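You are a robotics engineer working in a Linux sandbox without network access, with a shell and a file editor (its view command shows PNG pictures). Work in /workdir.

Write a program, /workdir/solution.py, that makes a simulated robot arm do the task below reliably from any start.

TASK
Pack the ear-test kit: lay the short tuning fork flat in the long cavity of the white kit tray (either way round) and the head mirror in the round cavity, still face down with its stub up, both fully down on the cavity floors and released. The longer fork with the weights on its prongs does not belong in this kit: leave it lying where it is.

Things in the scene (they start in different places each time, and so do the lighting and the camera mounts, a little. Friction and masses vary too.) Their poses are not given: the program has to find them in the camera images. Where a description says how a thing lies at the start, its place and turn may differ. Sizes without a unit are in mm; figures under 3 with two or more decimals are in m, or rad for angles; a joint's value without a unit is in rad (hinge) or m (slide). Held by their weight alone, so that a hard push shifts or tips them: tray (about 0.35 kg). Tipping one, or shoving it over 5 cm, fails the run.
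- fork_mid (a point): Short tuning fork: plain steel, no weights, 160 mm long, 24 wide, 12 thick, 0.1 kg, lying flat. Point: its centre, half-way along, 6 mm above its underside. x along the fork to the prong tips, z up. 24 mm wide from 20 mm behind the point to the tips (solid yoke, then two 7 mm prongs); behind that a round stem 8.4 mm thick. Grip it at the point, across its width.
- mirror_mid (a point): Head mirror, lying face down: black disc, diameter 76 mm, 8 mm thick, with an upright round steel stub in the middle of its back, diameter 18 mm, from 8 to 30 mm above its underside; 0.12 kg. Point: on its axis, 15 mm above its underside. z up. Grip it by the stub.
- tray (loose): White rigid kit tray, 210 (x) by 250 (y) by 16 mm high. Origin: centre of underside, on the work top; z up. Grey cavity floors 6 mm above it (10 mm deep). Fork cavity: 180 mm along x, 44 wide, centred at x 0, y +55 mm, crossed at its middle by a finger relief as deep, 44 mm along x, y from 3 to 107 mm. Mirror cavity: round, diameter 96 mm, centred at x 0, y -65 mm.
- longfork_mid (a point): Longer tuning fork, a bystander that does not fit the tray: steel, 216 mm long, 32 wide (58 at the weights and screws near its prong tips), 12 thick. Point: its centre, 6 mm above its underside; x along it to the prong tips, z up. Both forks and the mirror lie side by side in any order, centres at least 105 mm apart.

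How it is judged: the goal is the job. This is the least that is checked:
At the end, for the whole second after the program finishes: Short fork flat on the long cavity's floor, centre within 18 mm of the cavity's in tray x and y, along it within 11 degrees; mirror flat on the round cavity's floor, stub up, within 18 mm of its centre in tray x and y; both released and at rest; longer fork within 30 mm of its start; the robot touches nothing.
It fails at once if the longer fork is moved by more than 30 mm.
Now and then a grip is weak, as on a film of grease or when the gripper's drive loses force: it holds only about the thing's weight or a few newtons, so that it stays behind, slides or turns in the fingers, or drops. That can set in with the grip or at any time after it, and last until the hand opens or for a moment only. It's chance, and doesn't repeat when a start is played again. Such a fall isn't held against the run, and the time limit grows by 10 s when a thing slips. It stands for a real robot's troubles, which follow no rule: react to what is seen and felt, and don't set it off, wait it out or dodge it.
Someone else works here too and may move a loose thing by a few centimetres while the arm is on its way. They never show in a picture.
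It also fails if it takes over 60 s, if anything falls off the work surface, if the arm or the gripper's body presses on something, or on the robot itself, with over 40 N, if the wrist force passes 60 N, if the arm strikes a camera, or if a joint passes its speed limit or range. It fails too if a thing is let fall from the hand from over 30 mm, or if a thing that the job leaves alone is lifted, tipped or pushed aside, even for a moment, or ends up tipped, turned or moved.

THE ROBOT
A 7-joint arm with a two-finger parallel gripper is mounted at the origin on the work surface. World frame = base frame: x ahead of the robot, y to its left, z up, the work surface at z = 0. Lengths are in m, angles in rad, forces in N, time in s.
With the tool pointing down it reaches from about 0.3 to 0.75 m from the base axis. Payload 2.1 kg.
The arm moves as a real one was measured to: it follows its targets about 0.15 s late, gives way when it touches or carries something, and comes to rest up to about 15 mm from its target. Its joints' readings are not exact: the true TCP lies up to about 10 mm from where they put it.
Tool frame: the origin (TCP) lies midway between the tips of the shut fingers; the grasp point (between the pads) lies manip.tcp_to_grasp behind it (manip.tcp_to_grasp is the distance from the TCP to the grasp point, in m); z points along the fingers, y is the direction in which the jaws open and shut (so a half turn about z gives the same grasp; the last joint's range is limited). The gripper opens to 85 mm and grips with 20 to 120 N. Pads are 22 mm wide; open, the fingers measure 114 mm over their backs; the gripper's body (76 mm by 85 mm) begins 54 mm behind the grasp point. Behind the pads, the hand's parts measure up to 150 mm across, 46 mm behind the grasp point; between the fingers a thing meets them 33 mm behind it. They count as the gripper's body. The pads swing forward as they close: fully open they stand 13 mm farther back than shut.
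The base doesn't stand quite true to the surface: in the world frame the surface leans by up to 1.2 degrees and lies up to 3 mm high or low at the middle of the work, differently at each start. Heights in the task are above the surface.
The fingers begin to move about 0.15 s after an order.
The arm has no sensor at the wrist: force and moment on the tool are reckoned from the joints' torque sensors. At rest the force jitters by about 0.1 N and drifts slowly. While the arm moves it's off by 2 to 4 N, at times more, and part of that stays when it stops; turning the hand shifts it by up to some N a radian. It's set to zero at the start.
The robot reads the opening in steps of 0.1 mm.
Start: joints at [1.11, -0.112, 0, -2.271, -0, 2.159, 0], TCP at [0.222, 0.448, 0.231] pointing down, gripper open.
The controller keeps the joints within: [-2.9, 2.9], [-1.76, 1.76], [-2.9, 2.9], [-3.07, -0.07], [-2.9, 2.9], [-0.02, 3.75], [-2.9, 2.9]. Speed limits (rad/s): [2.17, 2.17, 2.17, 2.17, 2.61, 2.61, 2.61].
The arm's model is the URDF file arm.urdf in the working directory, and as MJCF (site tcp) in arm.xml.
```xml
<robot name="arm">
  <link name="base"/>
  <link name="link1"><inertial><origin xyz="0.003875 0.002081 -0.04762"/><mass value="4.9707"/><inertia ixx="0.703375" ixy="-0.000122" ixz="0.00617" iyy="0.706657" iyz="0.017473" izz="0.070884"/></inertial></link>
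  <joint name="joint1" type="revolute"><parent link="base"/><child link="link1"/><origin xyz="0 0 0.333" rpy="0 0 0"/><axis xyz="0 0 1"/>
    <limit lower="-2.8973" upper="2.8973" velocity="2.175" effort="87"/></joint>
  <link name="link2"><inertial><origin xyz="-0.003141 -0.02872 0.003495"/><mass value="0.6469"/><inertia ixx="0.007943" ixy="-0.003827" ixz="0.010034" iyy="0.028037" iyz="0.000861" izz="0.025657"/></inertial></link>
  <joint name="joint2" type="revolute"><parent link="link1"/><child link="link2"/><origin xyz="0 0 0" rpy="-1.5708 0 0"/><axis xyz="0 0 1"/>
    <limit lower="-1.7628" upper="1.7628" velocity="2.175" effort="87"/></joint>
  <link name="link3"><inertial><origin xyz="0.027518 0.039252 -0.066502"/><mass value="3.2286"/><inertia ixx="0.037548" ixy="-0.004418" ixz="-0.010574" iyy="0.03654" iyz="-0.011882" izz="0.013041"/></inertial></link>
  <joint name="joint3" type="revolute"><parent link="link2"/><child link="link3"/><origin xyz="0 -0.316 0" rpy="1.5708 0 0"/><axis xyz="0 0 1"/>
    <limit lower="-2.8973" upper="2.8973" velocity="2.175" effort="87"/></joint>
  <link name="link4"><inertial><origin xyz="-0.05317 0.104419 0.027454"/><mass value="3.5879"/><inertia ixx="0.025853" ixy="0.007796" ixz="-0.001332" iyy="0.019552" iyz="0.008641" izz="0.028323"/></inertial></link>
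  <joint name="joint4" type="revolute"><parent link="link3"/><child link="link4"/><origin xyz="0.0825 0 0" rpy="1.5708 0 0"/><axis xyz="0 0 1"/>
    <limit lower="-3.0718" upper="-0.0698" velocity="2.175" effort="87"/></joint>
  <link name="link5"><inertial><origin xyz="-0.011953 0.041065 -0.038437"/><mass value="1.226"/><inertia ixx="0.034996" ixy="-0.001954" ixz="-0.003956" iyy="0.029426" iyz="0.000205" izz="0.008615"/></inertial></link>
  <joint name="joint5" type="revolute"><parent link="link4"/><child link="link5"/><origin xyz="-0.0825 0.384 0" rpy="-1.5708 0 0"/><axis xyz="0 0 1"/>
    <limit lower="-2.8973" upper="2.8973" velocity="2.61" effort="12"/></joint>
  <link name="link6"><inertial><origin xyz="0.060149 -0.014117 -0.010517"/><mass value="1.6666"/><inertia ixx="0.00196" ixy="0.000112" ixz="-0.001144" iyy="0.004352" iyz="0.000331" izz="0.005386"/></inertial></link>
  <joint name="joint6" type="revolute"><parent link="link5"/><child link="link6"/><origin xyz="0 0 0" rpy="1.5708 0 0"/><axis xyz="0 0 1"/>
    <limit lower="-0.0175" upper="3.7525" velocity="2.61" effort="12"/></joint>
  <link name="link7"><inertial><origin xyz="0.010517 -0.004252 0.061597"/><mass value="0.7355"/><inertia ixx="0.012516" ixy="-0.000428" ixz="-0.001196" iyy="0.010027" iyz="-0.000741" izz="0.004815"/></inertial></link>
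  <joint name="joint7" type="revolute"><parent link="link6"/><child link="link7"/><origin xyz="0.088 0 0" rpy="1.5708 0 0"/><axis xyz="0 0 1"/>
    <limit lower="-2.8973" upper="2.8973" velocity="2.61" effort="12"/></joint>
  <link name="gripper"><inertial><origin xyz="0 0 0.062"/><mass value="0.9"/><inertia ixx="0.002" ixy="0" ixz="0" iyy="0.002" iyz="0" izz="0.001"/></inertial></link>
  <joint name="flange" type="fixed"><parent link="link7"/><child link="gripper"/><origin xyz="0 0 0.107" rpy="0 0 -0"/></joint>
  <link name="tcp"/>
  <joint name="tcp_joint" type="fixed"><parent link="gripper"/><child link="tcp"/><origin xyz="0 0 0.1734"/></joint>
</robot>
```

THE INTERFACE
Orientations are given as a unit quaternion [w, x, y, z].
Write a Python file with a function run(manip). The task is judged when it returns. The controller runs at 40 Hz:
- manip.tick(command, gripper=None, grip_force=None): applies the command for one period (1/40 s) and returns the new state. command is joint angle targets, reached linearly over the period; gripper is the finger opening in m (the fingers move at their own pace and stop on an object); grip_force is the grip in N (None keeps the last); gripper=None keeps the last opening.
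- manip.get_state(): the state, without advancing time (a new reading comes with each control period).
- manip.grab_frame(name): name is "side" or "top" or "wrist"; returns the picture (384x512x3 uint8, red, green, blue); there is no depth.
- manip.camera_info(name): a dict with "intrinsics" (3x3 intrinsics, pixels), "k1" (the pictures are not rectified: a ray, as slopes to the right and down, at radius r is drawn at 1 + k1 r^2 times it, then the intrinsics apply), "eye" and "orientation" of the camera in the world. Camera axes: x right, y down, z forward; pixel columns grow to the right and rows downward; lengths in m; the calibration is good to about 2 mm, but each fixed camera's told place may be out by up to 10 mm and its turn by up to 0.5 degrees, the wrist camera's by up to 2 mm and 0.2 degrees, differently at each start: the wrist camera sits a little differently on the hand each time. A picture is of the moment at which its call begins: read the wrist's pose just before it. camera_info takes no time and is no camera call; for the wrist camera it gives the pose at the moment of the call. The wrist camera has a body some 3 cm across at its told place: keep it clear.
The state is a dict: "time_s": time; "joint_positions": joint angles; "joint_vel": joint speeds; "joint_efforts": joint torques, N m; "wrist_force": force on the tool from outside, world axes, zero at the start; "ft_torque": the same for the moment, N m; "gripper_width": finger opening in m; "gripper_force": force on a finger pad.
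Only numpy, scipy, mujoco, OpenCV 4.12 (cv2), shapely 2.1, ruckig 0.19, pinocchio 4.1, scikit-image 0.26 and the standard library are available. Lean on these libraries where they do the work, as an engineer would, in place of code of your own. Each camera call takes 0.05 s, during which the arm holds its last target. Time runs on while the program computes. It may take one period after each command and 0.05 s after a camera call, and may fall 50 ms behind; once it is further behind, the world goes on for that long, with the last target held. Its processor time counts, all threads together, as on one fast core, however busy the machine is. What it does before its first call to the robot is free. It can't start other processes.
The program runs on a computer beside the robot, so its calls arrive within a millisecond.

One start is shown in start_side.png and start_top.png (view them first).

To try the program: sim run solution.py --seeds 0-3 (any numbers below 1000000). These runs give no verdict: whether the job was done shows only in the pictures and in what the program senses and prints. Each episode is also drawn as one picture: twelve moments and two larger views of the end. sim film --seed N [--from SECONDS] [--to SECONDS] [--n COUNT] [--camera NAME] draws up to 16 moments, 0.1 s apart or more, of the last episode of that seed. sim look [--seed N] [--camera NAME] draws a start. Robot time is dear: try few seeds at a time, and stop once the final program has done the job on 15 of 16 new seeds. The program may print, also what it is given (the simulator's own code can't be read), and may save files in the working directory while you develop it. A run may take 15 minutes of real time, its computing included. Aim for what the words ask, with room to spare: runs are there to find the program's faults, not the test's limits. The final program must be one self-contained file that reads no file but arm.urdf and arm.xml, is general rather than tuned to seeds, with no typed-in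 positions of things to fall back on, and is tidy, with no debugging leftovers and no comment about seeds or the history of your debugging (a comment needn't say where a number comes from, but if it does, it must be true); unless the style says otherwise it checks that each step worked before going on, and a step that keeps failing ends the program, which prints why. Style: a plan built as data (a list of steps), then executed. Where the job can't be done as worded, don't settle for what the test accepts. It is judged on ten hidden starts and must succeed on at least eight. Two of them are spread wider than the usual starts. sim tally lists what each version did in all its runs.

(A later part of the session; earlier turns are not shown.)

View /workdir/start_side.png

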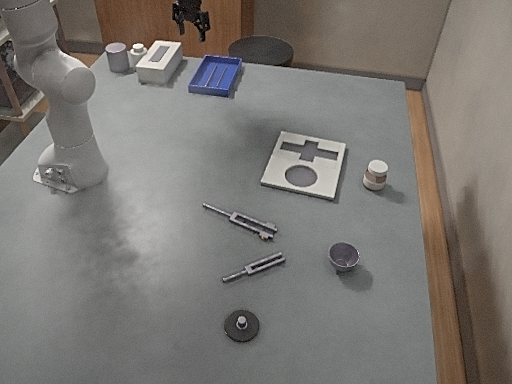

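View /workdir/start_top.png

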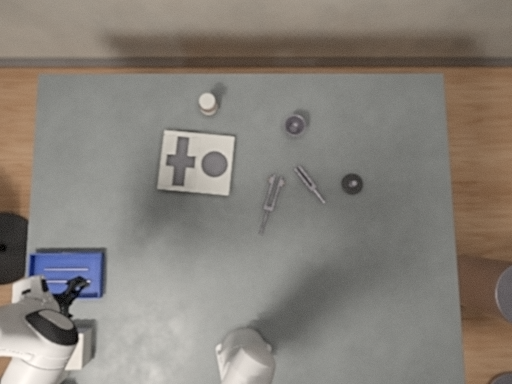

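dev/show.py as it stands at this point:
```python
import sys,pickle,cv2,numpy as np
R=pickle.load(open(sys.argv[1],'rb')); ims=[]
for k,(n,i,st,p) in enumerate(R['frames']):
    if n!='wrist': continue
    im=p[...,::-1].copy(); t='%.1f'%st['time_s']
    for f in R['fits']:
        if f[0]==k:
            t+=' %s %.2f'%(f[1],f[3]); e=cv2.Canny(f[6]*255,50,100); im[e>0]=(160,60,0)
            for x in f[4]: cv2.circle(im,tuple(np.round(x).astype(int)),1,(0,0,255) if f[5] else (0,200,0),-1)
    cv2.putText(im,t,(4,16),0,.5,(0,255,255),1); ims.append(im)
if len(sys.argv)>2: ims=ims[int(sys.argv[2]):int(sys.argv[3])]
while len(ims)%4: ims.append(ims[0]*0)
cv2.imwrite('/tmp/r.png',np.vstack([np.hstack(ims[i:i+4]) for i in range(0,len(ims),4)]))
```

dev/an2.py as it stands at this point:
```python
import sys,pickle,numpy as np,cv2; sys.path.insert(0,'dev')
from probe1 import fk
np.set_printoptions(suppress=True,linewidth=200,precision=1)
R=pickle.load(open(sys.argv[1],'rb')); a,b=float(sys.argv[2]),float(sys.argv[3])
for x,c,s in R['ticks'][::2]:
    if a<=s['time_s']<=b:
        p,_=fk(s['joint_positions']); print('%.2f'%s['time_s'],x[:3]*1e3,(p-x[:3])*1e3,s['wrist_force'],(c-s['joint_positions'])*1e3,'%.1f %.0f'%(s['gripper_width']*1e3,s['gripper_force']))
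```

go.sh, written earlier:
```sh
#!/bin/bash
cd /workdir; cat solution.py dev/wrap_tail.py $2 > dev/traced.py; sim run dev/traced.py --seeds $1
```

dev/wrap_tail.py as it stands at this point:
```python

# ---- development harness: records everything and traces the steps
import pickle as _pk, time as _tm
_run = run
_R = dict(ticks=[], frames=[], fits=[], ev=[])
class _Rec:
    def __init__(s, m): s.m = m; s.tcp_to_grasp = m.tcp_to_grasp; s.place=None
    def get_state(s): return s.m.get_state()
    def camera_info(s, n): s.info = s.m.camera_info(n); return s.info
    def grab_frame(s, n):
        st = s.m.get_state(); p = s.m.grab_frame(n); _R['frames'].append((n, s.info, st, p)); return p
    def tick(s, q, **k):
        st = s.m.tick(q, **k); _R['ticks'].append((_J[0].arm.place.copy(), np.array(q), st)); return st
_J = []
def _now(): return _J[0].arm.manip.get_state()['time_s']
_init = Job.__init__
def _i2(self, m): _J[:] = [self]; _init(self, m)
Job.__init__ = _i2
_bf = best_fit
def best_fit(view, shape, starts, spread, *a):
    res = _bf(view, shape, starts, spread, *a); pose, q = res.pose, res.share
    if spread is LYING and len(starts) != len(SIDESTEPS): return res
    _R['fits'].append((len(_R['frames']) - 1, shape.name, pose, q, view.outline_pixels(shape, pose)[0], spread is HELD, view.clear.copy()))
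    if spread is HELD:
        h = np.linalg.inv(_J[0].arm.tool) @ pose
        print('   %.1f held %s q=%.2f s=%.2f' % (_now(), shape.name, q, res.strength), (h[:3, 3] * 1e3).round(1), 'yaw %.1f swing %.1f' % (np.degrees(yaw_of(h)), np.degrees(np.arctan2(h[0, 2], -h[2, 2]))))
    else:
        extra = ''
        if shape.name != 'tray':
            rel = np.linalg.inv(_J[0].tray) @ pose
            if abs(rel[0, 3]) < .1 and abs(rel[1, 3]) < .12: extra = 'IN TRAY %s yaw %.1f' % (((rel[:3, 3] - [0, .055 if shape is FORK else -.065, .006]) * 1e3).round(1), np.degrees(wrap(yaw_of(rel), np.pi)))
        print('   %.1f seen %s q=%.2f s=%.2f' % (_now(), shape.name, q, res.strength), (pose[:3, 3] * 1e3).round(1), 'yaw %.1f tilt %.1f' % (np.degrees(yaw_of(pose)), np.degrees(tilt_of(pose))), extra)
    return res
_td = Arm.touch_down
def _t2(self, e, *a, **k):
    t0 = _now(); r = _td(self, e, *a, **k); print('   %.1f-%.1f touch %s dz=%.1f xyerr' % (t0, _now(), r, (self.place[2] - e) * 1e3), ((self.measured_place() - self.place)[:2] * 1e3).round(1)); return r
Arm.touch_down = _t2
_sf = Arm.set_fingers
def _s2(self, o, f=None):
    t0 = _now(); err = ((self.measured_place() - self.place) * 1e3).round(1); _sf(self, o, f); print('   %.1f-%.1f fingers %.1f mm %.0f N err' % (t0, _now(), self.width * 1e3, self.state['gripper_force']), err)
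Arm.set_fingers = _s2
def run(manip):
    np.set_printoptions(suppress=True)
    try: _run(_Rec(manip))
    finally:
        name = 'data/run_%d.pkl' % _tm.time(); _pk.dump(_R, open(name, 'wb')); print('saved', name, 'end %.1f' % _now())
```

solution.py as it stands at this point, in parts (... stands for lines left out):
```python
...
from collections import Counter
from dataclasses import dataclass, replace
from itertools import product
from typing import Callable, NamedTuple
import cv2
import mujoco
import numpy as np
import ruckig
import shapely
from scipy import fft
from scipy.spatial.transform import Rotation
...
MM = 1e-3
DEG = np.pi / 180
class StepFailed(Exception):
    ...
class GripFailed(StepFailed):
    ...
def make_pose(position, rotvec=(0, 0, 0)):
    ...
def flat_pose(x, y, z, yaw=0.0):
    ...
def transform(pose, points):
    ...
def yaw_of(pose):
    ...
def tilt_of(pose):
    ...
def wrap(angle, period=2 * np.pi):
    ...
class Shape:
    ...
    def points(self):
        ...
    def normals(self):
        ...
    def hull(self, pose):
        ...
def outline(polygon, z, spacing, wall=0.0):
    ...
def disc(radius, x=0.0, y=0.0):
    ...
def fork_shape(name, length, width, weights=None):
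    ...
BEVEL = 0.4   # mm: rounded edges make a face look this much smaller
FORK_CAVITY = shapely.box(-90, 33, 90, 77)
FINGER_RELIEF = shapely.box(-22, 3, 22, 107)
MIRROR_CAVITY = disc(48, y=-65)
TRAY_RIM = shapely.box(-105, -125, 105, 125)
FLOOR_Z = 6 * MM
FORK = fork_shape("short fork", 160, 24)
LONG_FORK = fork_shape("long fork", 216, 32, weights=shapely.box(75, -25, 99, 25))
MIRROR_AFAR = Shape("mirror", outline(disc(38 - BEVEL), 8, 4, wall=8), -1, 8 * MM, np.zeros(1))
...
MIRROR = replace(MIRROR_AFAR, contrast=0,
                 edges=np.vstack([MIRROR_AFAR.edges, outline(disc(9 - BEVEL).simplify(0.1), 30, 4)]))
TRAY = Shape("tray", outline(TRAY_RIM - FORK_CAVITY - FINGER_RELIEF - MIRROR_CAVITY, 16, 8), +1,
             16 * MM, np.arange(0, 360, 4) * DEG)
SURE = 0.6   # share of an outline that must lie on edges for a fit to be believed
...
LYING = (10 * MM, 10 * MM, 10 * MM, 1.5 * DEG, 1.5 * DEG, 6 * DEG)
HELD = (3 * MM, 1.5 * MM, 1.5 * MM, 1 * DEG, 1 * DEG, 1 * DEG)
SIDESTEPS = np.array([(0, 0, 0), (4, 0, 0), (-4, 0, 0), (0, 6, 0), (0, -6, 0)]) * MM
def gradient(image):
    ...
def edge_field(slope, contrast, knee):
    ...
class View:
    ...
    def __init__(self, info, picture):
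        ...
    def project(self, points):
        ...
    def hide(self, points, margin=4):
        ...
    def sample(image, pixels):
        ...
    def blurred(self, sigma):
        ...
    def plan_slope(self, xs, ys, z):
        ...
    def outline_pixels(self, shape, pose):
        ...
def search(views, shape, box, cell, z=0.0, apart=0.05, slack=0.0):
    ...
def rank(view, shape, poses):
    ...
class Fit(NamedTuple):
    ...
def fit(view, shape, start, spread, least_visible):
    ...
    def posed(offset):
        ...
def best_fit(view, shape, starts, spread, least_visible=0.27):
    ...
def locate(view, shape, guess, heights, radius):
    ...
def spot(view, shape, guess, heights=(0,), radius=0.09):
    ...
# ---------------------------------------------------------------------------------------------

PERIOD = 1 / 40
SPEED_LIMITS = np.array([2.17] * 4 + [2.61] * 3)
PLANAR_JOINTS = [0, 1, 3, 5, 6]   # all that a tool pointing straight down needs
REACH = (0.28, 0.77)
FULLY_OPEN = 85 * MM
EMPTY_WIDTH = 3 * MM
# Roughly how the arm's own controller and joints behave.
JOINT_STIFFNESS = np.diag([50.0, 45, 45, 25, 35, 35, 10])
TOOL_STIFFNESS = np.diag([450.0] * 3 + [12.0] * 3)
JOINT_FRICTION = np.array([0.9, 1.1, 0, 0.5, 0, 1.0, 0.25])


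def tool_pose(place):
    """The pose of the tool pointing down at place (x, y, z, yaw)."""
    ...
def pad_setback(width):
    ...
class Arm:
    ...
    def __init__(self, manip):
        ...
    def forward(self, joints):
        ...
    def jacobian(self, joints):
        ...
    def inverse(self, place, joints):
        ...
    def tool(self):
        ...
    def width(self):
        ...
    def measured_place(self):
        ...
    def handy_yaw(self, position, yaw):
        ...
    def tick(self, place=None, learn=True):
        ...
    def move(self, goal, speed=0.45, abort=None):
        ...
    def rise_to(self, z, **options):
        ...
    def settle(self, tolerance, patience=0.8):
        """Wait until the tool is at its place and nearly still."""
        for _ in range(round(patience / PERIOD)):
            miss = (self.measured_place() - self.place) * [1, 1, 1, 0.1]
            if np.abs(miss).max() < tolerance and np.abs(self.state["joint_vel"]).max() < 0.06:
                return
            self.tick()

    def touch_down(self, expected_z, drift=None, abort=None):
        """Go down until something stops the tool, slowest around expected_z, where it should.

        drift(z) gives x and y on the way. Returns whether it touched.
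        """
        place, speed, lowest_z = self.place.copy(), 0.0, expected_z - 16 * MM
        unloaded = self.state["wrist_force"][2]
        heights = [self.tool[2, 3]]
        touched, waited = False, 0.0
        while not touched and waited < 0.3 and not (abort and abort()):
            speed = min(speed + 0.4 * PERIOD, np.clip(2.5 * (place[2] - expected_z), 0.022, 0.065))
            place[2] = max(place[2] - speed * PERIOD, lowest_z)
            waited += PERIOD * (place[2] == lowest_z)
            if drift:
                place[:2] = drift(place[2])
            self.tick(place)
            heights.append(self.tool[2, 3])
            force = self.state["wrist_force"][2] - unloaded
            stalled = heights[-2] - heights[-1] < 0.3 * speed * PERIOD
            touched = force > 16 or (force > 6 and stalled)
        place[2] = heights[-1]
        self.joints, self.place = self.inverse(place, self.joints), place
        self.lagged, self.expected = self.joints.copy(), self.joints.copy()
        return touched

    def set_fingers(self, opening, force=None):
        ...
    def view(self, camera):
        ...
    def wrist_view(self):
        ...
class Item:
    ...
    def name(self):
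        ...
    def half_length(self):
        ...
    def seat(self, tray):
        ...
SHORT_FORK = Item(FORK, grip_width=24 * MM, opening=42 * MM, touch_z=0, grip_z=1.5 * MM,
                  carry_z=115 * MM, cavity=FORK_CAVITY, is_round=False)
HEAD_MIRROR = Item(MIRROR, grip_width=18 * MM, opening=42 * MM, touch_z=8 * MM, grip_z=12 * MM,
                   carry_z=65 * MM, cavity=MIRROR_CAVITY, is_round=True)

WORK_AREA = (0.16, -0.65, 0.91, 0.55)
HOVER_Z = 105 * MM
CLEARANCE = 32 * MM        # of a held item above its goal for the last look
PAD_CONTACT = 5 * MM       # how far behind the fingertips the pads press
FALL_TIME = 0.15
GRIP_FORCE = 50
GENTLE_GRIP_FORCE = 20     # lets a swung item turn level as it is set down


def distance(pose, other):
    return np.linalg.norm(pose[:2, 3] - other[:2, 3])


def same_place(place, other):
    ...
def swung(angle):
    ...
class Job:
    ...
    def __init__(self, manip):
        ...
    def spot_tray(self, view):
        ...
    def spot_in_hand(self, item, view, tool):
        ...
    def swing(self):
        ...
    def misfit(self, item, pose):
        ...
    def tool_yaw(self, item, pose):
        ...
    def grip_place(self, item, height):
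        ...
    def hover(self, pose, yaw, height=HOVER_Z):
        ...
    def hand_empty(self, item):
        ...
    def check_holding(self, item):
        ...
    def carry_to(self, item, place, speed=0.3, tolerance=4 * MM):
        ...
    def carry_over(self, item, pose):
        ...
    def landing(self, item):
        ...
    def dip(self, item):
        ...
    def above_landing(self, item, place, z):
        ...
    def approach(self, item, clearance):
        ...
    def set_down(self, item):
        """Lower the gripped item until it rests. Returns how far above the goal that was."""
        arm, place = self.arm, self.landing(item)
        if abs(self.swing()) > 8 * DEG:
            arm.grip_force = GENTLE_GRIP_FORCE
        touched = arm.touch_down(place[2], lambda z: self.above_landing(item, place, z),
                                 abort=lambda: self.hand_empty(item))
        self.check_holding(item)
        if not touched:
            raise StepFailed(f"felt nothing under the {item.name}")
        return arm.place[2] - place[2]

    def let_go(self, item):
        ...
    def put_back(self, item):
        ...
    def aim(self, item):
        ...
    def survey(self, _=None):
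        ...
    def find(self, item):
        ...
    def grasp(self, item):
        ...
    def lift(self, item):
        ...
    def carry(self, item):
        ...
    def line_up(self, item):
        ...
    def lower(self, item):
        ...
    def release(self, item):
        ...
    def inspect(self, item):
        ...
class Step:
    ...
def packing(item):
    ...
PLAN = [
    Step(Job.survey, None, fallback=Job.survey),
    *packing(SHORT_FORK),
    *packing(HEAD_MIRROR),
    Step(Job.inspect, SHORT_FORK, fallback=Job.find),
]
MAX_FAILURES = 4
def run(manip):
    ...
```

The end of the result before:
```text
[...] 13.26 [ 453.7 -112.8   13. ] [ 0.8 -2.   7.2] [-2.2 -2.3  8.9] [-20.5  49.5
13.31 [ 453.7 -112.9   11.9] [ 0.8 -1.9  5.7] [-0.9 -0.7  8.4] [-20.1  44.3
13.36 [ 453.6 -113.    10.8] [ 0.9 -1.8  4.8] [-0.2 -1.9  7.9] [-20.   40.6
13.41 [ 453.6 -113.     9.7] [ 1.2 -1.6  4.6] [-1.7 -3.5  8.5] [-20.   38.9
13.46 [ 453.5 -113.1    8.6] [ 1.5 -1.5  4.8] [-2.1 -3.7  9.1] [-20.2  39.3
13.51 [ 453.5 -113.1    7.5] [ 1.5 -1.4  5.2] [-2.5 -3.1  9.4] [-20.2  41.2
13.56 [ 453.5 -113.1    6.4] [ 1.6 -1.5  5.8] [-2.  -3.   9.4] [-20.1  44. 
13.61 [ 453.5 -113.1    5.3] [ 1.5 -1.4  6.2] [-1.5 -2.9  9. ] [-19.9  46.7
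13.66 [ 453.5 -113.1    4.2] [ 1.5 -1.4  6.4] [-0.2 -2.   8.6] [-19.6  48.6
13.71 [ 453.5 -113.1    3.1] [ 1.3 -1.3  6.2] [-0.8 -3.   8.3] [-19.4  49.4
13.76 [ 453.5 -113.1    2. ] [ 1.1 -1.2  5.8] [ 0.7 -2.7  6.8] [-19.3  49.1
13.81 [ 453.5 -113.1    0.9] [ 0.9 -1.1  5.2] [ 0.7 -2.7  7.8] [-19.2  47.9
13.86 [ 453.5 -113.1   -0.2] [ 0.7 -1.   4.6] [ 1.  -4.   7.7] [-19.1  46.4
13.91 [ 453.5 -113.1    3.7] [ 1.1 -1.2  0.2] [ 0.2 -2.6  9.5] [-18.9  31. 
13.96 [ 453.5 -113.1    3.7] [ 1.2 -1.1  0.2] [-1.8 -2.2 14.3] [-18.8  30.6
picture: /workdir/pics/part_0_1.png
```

```bash
cd /workdir; python - <<'E'
s=open('solution.py').read()
def rep(a,b):
    global s
    assert s.count(a)>=1,a
    s=s.replace(a,b)
rep('def touch_down(self, expected_z, drift=None, abort=None):','def touch_down(self, expected_z, press=TOUCH_FORCE, drift=None, abort=None):')
rep('''        """Go down until something stops the tool, slowest around expected_z, where it should.
''','''        """Go down until something stops the tool with the force press, slowest around expected_z.
''')
rep('touched = force > 16 or (force > 6 and stalled)','touched = force > press + 10 or (force > press and stalled)')
rep('EMPTY_WIDTH = 3 * MM\n','EMPTY_WIDTH = 3 * MM\nTOUCH_FORCE = 6\n')
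rep('''        arm, place = self.arm, self.landing(item)
        if abs(self.swing()) > 8 * DEG:
            arm.grip_force = GENTLE_GRIP_FORCE
        touched = arm.touch_down(place[2], lambda''','''        arm, place, press = self.arm, self.landing(item), TOUCH_FORCE
        if abs(self.swing()) > 8 * DEG:
            arm.grip_force, press = LEVELLING_GRIP, LEVELLING_PRESS
        touched = arm.touch_down(place[2], press, lambda''')
rep('GENTLE_GRIP_FORCE = 20     # lets a swung item turn level as it is set down','LEVELLING_GRIP = 20        # with these a swung item turns level as it is set down\nLEVELLING_PRESS = 15')
open('solution.py','w').write(s)
w=open('dev/wrap_tail.py').read()
w=w.replace("    if spread is LYING and","    if shape is LONG_FORK: return res\n    if spread is LYING and")
open('dev/wrap_tail.py','w').write(w)
E
cat > dev/hook_rim.py <<'E'

# ---- staged fault: each thing is first left on the rim of its cavity
_seen=set(); _lower=Job.lower
def lower(self,item):
    if item in _seen: return _lower(self,item)
    _seen.add(item); self.goal=self.goal@(flat_pose(.012,.018,0) if item.is_round else flat_pose(.017,.003,0))
    self.approach(item,CLEARANCE); self.set_down(item)
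PLAN=[Step(lower,s.item,s.fallback) if s.action is Job.lower else s for s in PLAN]
E
cat > dev/hook_drop.py <<'E'

# ---- staged fault: each thing leaves the hand low over the tray's edge, askew
_seen=set(); _carry=Job.carry
def carry(self,item):
    if item in _seen: return _carry(self,item)
    _seen.add(item); arm=self.arm
    g=self.tray@(flat_pose(0.02,-.135,0) if item.is_round else flat_pose(0.0,-.02,0,.7))
    self.carry_over(item,g); self.carry_to(item,[*arm.place[:2],self.tray[2,3]+.016+.012+item.grip_z,arm.place[3]])
    arm.set_fingers(.04); arm.rise_to(.08); arm.set_fingers(0,50); self.check_holding(item)
PLAN=[Step(carry,s.item,s.fallback) if s.action is Job.carry else s for s in PLAN]
_c=Job.carry; Job.carry=carry; PLAN=[Step(s.action,s.item,carry) if s.fallback is _c else s for s in PLAN]
E
dev/go.sh 4 dev/hook_rim.py; dev/go.sh 5 dev/hook_drop.py
```

```text
seed 4: ran (64.33 s, 5.88 s of it while the program computed)
  peaks (forces smoothed over 0.04 s; joint_speed as a share of its limit): {'wrist_N': 13.37, 'joint_speed': 0.53}
  printed:
       2.8 seen short fork q=0.92 s=0.52 [484.7 -75.3   4. ] yaw 38.7 tilt 0.4 
       4.2 seen short fork q=0.95 s=0.50 [484.4 -74.9   4.2] yaw 38.8 tilt 0.7 
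       4.5-5.7 touch True dz=1.9 xyerr [-2.   0.4]
       6.0-6.3 fingers 22.3 mm 51 N err [ 1.3 -0.2 -0.9 -0.1]
    7.2 s: lift failed: the short fork slipped out of the fingers
       8.9 seen short fork q=0.91 s=0.52 [487.9 -77.9   0.8] yaw 38.4 tilt 0.1 
       10.5 seen short fork q=0.96 s=0.50 [486.1 -78.    5.7] yaw 38.5 tilt 1.0 
       10.9-12.1 touch True dz=0.4 xyerr [-2.4 -0.5]
       12.3-12.7 fingers 22.3 mm 52 N err [ 0.6 -0.6 -1.1 -1.1]
       13.6 held short fork q=0.62 s=0.33 [-1.  -1.9  3.3] yaw 0.1 swing 0.4
       13.7 held short fork q=0.96 s=0.49 [-1.4  0.4  2. ] yaw -0.3 swing 0.0
       16.4 held short fork q=0.91 s=0.46 [-2.  -0.1  1.4] yaw -1.7 swing 0.4
       16.5 held short fork q=0.97 s=0.48 [-4.2 -0.1  1.1] yaw -0.4 swing 8.0
       16.6 seen tray q=0.96 s=0.72 [687.5 189.3   4.1] yaw -11.0 tilt 0.6 
       17.8 held short fork q=0.89 s=0.37 [-2.3  0.3  1.6] yaw -1.3 swing 0.3
       17.9 held short fork q=0.92 s=0.38 [-4.3  0.3  0.8] yaw 0.2 swing 8.0
       18.0 seen tray q=1.00 s=0.73 [686.7 190.5   3.6] yaw -10.8 tilt 1.0 
       18.8-19.3 touch True dz=20.3 xyerr [-0.7 -0.1]
       19.3-19.7 fingers 42.0 mm 0 N err [-0.7 -0.1  0.  -0.4]
       21.8 seen tray q=0.99 s=0.69 [686.1 189.4   3.7] yaw -11.0 tilt 1.4 
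       22.0 seen short fork q=0.81 s=0.50 [713.  243.3  19.5] yaw -11.3 tilt 0.6 IN TRAY [16.4  2.7 10.9] yaw -0.4
    21.7 s: inspect failed: the short fork is not well inside its cavity
       23.4 seen short fork q=0.96 s=0.59 [715.1 243.9  20.6] yaw -12.4 tilt 0.4 IN TRAY [18.3  3.7 12. ] yaw -1.4
       23.7 seen tray q=0.95 s=0.68 [687.4 188.6   4.2] yaw -11.0 tilt 1.3 
       24.9 seen short fork q=0.94 s=0.55 [715.  244.7  18.5] yaw -12.5 tilt 0.9 IN TRAY [16.5  5.   9.3] yaw -1.5
       25.2-27.1 touch True dz=-8.0 xyerr [-0.6  0.2]
       27.3-27.7 fingers 22.6 mm 51 N err [ 1.   0.7 -1.3 -1.5]
       28.4 held short fork q=0.92 s=0.36 [7.  1.5 2. ] yaw 0.4 swing 0.2
       28.5 held short fork q=0.80 s=0.31 [2.1 0.3 1.8] yaw 0.7 swing 11.9
       30.0 held short fork q=0.95 s=0.39 [6.8 1.6 2. ] yaw 0.5 swing 0.2
       30.1 held short fork q=0.84 s=0.37 [ 5.5  0.4 -2.4] yaw 0.5 swing 3.8
       30.3 seen tray q=0.96 s=0.68 [689.  188.9   4.2] yaw -11.6 tilt 1.2 
       31.5 held short fork q=0.90 s=0.37 [7.  1.5 1.4] yaw 0.6 swing 0.3
       31.5 held short fork q=0.97 s=0.38 [ 5.5  0.5 -2.5] yaw 0.6 swing 3.8
       31.7 seen tray q=1.00 s=0.73 [688.4 190.8   3.7] yaw -11.4 tilt 0.9 
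       31.9-33.2 touch True dz=0.4 xyerr [-1.4 -0.2]
       33.2-33.6 fingers 42.0 mm 0 N err [-1.4 -0.2  0.   0.7]
       35.8 seen tray q=1.00 s=0.69 [688.3 189.8   3.7] yaw -11.7 tilt 1.4 
       35.9 seen short fork q=0.79 s=0.52 [703.5 243.9  13.2] yaw -9.1 tilt 1.8 IN TRAY [4.  0.9 4.7] yaw 2.6
       37.9 seen mirror q=0.97 s=0.62 [ 633.2 -306.2    2.5] yaw -0.0 tilt 1.2 
       39.1 seen mirror q=0.97 s=0.61 [ 632.2 -305.2    3. ] yaw -0.0 tilt 1.6 
       39.3-40.5 touch True dz=4.1 xyerr [-1.8  0.9]
       41.1-41.5 fingers 15.8 mm 49 N err [ 1.5 -0.7  1.3  1.1]
       42.2 held mirror q=0.95 s=0.64 [-0.4  1.  13.8] yaw 0.0 swing 0.1
       42.2 held mirror q=0.97 s=0.64 [ 0.4  1.5 17.5] yaw -0.0 swing -0.0
       44.8 held mirror q=0.93 s=0.63 [-0.2  1.2 14. ] yaw 0.0 swing 0.1
       44.8 held mirror q=0.97 s=0.65 [ 0.5  1.6 17.5] yaw -0.0 swing -0.0
       44.9 seen tray q=0.99 s=0.68 [685.2 190.3   2. ] yaw -11.7 tilt 1.6 
       45.8 held mirror q=0.95 s=0.56 [-0.2  1.2 14.2] yaw 0.0 swing 0.1
       45.8 held mirror q=0.87 s=0.50 [-19.4  -1.4   7.8] yaw -0.0 swing 0.1
       45.9 seen tray q=0.98 s=0.68 [685.1 190.9   2. ] yaw -11.6 tilt 1.4 
       46.6-47.4 touch True dz=10.5 xyerr [ 0.3 -0.5]
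       47.4-47.9 fingers 42.0 mm 0 N err [ 0.3 -0.5  0.  -0.3]
       49.9 seen tray q=0.92 s=0.64 [688.  190.1   3.7] yaw -11.7 tilt 1.4 
       50.0 seen mirror q=0.58 s=0.37 [694.7 139.4  10.3] yaw -0.0 tilt 1.1 IN TRAY [16.9 16.6 -0.7] yaw 11.7
    49.8 s: inspect failed: the mirror is not to be seen in the tray
       50.9 seen mirror q=0.71 s=0.39 [690.7 141.6  13.4] yaw 0.0 tilt 0.8 IN TRAY [12.6 17.9  2.5] yaw 11.7
       51.1 seen tray q=0.94 s=0.63 [686.1 189.9   2.3] yaw -11.7 tilt 1.4 
       52.3 seen mirror q=0.69 s=0.36 [690.2 141.7  13.4] yaw 0.0 tilt 1.5 IN TRAY [13.9 18.4  3.9] yaw 11.7
       52.5-53.6 touch True dz=6.2 xyerr [-2.2 -0.1]
       54.2-54.6 fingers 16.0 mm 48 N err [ 1.5  0.3  0.8 -1.2]
       55.4 held mirror q=0.81 s=0.49 [-2.2 -1.  13.8] yaw -0.1 swing 0.1
       55.4 held mirror q=0.73 s=0.47 [-1.5 -1.1 17.5] yaw 0.0 swing -0.0
       56.5 held mirror q=0.86 s=0.52 [-2.5 -0.8 13.8] yaw -0.1 swing 0.2
       56.5 held mirror q=0.74 s=0.47 [-4.3 -0.3  8. ] yaw 0.0 swing 0.0
       56.7 seen tray q=0.99 s=0.69 [685.3 190.2   1.9] yaw -11.6 tilt 1.5 
       58.0 held mirror q=0.93 s=0.47 [-2.2 -1.  14.2] yaw -0.1 swing 0.3
       58.0 held mirror q=0.77 s=0.45 [-22.1  -1.4   7.2] yaw -0.0 swing -0.0
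       58.1 seen tray q=0.99 s=0.69 [685.1 190.8   2. ] yaw -11.6 tilt 1.4 
       58.5-59.6 touch True dz=6.0 xyerr [-2.4 -1.1]
       59.6-60.0 fingers 42.0 mm 0 N err [-2.4 -1.1  0.   1.6]
       62.0 seen tray q=1.00 s=0.69 [688.  190.    3.6] yaw -11.7 tilt 1.5 
       62.1 seen mirror q=0.92 s=0.49 [677.4 122.2   6.4] yaw 0.0 tilt 0.8 IN TRAY [ 3.4 -3.6 -4.9] yaw 11.7
       62.7 seen tray q=1.00 s=0.70 [688.  189.6   3.5] yaw -11.7 tilt 1.5 
       62.8 seen short fork q=0.81 s=0.51 [703.4 244.3   8.5] yaw -9.2 tilt 1.5 IN TRAY [4.  1.6 0.4] yaw 2.5
    The short fork and the mirror were both seen lying in their cavities.
    saved data/run_1799220482.pkl end 63.0
seed 4 drawn, picture: /workdir/pics/film_26_4.png
1 run
seed 5: ran (60.31 s, 4.68 s of it while the program computed)
  peaks (forces smoothed over 0.04 s; joint_speed as a share of its limit): {'wrist_N': 27.02, 'joint_speed': 0.62}
  printed:
       3.3 seen short fork q=0.87 s=0.54 [ 525.7 -313.5   -2.5] yaw -24.9 tilt 0.5 
       4.7 seen short fork q=0.97 s=0.55 [ 525.5 -312.6   -2.3] yaw -24.8 tilt 1.0 
       5.1-6.5 touch True dz=-0.3 xyerr [-0.2  0.6]
       7.2-7.6 fingers 22.4 mm 52 N err [ 1.5 -0.4  1.2 -0.9]
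       8.5 held short fork q=0.96 s=0.49 [-1.4  0.3  2.8] yaw -0.1 swing 0.3
       8.6 held short fork q=0.97 s=0.48 [-1.7 -0.4 -1.8] yaw -0.8 swing -4.0
       12.4-12.7 fingers 40.0 mm 0 N err [ 3.  -0.7 -2.1 14.3]
       13.3-13.8 fingers 0.0 mm 0 N err [ 3.  -0.2  3.5  6.7]
    13.8 s: carry failed: the short fork slipped out of the fingers
       14.9 seen short fork q=0.92 s=0.56 [549.2 120.9  18.9] yaw 32.4 tilt 0.3 IN TRAY [  2.5 -78.9  12.9] yaw 40.4
       16.2 seen short fork q=0.90 s=0.51 [547.7 122.8  21.5] yaw 32.4 tilt 0.4 IN TRAY [  0.8 -77.3  15.5] yaw 40.4
       16.6-18.1 touch True dz=-1.2 xyerr [1.1 0.4]
       18.6-19.0 fingers 22.5 mm 51 N err [ 1.3  0.4  0.2 -0.5]
       19.8 held short fork q=0.95 s=0.58 [ 0.4 -0.1  1.4] yaw -0.4 swing 0.4
       19.8 held short fork q=0.98 s=0.59 [-0.6 -0.1  1.1] yaw 0.1 swing 4.0
       21.6 held short fork q=0.98 s=0.57 [ 0.1 -0.   1.6] yaw -0.5 swing 0.4
       21.7 held short fork q=0.99 s=0.55 [-3.1 -0.   0.6] yaw 0.6 swing 7.8
       21.9 seen tray q=1.00 s=0.70 [556.4 140.6   4.8] yaw -5.1 tilt 0.7 
       23.0 held short fork q=0.97 s=0.43 [0.1 0.4 1.4] yaw -0.0 swing 0.3
       23.1 held short fork q=0.97 s=0.43 [0.2 0.4 1.3] yaw -0.0 swing -0.0
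       23.3 seen tray q=1.00 s=0.74 [556.  141.9   4.4] yaw -5.0 tilt 1.3 
       23.6-25.0 touch True dz=1.2 xyerr [-0.  -0.1]
       25.0-25.4 fingers 42.0 mm 1 N err [-0.  -0.1  0.   0.3]
       27.6 seen tray q=1.00 s=0.70 [554.9 140.7   4.8] yaw -5.2 tilt 0.6 
       27.8 seen short fork q=0.82 s=0.56 [562.9 195.2  11.5] yaw -5.2 tilt 0.8 IN TRAY [ 3.1 -0.1  0.5] yaw -0.0
       29.2 seen mirror q=0.97 s=0.62 [ 553.4 -124.7   -2.8] yaw 0.0 tilt 0.2 
       30.6 seen mirror q=0.99 s=0.64 [ 552.7 -124.1   -2.4] yaw 0.0 tilt 0.2 
       30.8-32.0 touch True dz=2.5 xyerr [-2.5  0.8]
       32.6-33.0 fingers 15.9 mm 49 N err [ 1.4 -0.1  1.1  1.7]
       33.9 held mirror q=0.85 s=0.56 [ 0.3  0.3 13.3] yaw 0.1 swing 0.1
       33.9 held mirror q=0.97 s=0.60 [ 0.6  0.4 15. ] yaw 0.0 swing -0.1
       36.4-36.9 fingers 40.0 mm 0 N err [ 3.9 -0.2 -3.2  0.1]
       37.4-37.9 fingers 0.0 mm 0 N err [ 2.  -0.3  4.7 -0. ]
    37.9 s: carry failed: the mirror slipped out of the fingers
       38.8 seen mirror q=0.65 s=0.37 [568.   -1.8   9.1] yaw -0.0 tilt 1.2 
       39.6 seen mirror q=0.61 s=0.35 [564.   -5.1  13. ] yaw -0.0 tilt 0.5 
       39.9-40.9 touch True dz=5.2 xyerr [0.1 0.2]
       41.6-42.0 fingers 16.7 mm 46 N err [ 1.4 -0.   0.6  0.5]
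       42.8 held mirror q=0.54 s=0.27 [-0.2 -0.3 12.8] yaw 0.0 swing 0.2
       42.8 held mirror q=0.67 s=0.38 [ 0.9 -0.3  7.8] yaw -0.0 swing -0.0
       44.1 held mirror q=0.80 s=0.44 [ 1.1 -0.7  7.9] yaw 0.0 swing 0.0
       44.1 held mirror q=0.79 s=0.47 [ 4.6 -1.1 18.3] yaw -0.0 swing -0.1
       44.3 seen tray q=1.00 s=0.74 [552.4 141.2   3.8] yaw -5.0 tilt 0.5 
       45.4 held mirror q=0.79 s=0.42 [ 1.  -1.2  7.6] yaw -0.0 swing 0.0
       45.4 held mirror q=0.95 s=0.49 [-16.3  -1.2  15.7] yaw 0.0 swing -0.0
       45.6 seen tray q=1.00 s=0.74 [552.2 141.7   3.9] yaw -4.9 tilt 0.5 
       45.8-46.3 touch True dz=18.4 xyerr [-3.2 -0.5]
    46.3 s: lower failed: the mirror came to rest 18 mm above the floor
       47.4 held mirror q=0.79 s=0.44 [ 1.1 -0.7  7.7] yaw -0.0 swing 0.0
       47.4 held mirror q=0.62 s=0.38 [-17.2   0.4   8.4] yaw 0.0 swing -0.1
       47.6 seen tray q=1.00 s=0.73 [552.5 140.9   3.7] yaw -4.9 tilt 0.4 
       48.5 held mirror q=0.74 s=0.41 [ 1.  -0.7  7.6] yaw -0.0 swing 0.0
       48.5 held mirror q=0.82 s=0.50 [-14.3  -0.8  12.1] yaw 0.0 swing 0.0
       48.6 seen tray q=0.75 s=0.58 [552.3 141.8   3.7] yaw -4.9 tilt 0.5 
       49.3 held mirror q=0.39 s=0.20 [-14.4  -1.2  12.1] yaw 0.0 swing 0.1
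       49.3 held mirror q=0.86 s=0.40 [-24.3  -0.1  12.4] yaw 0.0 swing -0.0
       49.5 seen tray q=0.90 s=0.68 [552.3 141.1   3.9] yaw -4.8 tilt 0.5 
       50.1 held mirror q=0.48 s=0.19 [-25.8  -0.4  12.4] yaw -0.0 swing -0.2
       50.1 held mirror q=0.76 s=0.44 [ 4.1 -1.  18. ] yaw 0.0 swing 0.0
       50.3 seen tray q=1.00 s=0.71 [552.3 140.7   3.6] yaw -4.8 tilt 0.4 
       51.0 held mirror q=0.75 s=0.50 [ 4.6 -1.2 18.1] yaw -0.0 swing -0.0
       51.0 held mirror q=0.76 s=0.45 [ 2.6 -0.8 12.2] yaw -0.0 swing -0.0
       51.2 seen tray q=0.97 s=0.72 [552.2 141.7   3.9] yaw -4.9 tilt 0.4 
       51.6-52.4 touch True dz=8.6 xyerr [2.  0.7]
    52.4 s: lower failed: the mirror came to rest 9 mm above the floor
       53.6 held mirror q=0.72 s=0.47 [ 4.6 -1.2 18.2] yaw -0.0 swing -0.1
       53.6 held mirror q=0.72 s=0.41 [-19.1   0.1   8. ] yaw -0.0 swing 0.0
       53.7 seen tray q=1.00 s=0.73 [552.6 140.9   3.6] yaw -5.0 tilt 0.4 
       54.4 held mirror q=0.84 s=0.51 [ 4.7 -1.3 18.5] yaw -0.0 swing -0.2
       54.4 held mirror q=0.89 s=0.46 [ 2.5 -0.8 12. ] yaw 0.0 swing 0.0
       54.5 seen tray q=0.99 s=0.74 [552.2 141.8   4. ] yaw -4.9 tilt 0.5 
       54.8-55.7 touch True dz=8.2 xyerr [1.8 1.4]
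    55.7 s: lower failed: the mirror came to rest 8 mm above the floor
       56.8 held mirror q=0.83 s=0.48 [ 4.8 -1.5 18.7] yaw -0.0 swing -0.3
       56.8 held mirror q=0.69 s=0.33 [-21.1  -0.4   7.3] yaw 0.0 swing 0.0
       57.0 seen tray q=1.00 s=0.73 [552.6 140.9   3.6] yaw -5.0 tilt 0.5 
       57.6 held mirror q=0.86 s=0.52 [ 4.9 -1.6 19. ] yaw -0.0 swing -0.4
       57.6 held mirror q=0.79 s=0.43 [ 2.4 -0.7 11.7] yaw 0.0 swing 0.1
       57.8 seen tray q=1.00 s=0.74 [552.3 141.8   4.1] yaw -4.9 tilt 0.6 
       58.0-58.9 touch True dz=7.7 xyerr [2.  0.9]
    58.9 s: lower failed: the mirror came to rest 8 mm above the floor
    Giving up: lower has failed 4 times.
    saved data/run_1799220528.pkl end 59.0
seed 5 drawn, picture: /workdir/pics/film_27_5.png
1 run
```

```bash
cd /workdir; python dev/show.py data/run_1799220528.pkl 12 28; cp /tmp/r.png /tmp/r1.png; python dev/show.py data/run_1799220482.pkl 0 12; cp /tmp/r.png /tmp/r2.png; python dev/an2.py data/run_1799220482.pkl 5.9 7.4 | awk '{print $1,$(NF-1),$NF}' | paste - - - - ; python dev/an2.py data/run_1799220482.pkl 18.7 19.4 | cut -c1-72
```

View /tmp/r1.png

View /tmp/r2.png

```text
5.94 42.0 0	5.99 42.0 0	6.04 42.0 0	6.09 42.0 0
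6.14 39.5 0	6.19 32.5 0	6.24 25.0 0	6.29 22.3 51
6.34 22.3 51	6.39 22.3 51	6.44 22.3 51	6.49 22.3 51
6.54 23.5 15	6.59 23.6 11	6.64 23.6 10	6.69 23.6 10
6.74 23.6 9	6.79 23.6 8	6.84 23.4 2	6.89 15.6 0
6.94 7.5 0	6.99 0.7 0	7.04 0.0 0	7.09 0.0 0
7.14 0.0 0	7.19 0.0 0	7.24 0.0 0	7.29 0.0 0
7.34 0.0 0	7.39 0.0 0		
18.74 [715.4 244.4  43.1] [-2.8 -1.5 -0.9] [ 0.5  4.1 -0.9] [-12.1  20.9
18.79 [715.4 244.4  43.1] [-2.2 -0.8 -1.6] [ 0.3  4.7 -0.3] [-12.1  15.5
18.84 [715.4 244.4  43.1] [-1.6 -0.2 -1.1] [ 0.2  4.4 -0.7] [-12.   13.2
18.89 [715.4 244.4  42.3] [-0.9  0.1  0.8] [1.3 2.5 0.3] [-12.   11.4  1
18.94 [715.4 244.4  40.6] [-0.1  0.3  3.8] [1.5 3.1 0.7] [-11.8  14.3  1
18.99 [715.4 244.4  37.8] [0.2 0.3 6.8] [1.2 3.3 0.2] [-11.6  19.2  14. 
19.04 [715.4 244.4  34.6] [-0.   0.1  9.2] [0.9 2.7 0.6] [-11.4  24.3  1
19.09 [715.4 244.4  31.7] [-0.7 -0.1 10.3] [ 1.9  3.4 -0.6] [-11.2  27.5
19.14 [715.4 244.4  29.2] [-1.8 -0.5  9.8] [2.  4.2 1.3] [-11.   28.2  1
19.19 [715.4 244.4  26.9] [-2.8 -0.9  8.2] [0.8 4.8 2.4] [-10.9  26.6  1
19.24 [715.4 244.4  25. ] [-2.6 -0.8  7.1] [-0.6  4.7  6.3] [-10.8  24.6
19.29 [715.4 244.4  23.2] [-1.4 -0.4  7.7] [0.6 3.8 7.4] [-10.8  25.4  1
19.34 [715.4 244.4  31. ] [-0.2  0.   0.2] [-0.2  3.8  7.8] [-10.7  11.3
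19.39 [715.4 244.4  31. ] [0.4 0.2 0.3] [-0.3  3.5  7.9] [-10.7  11.2  1
```

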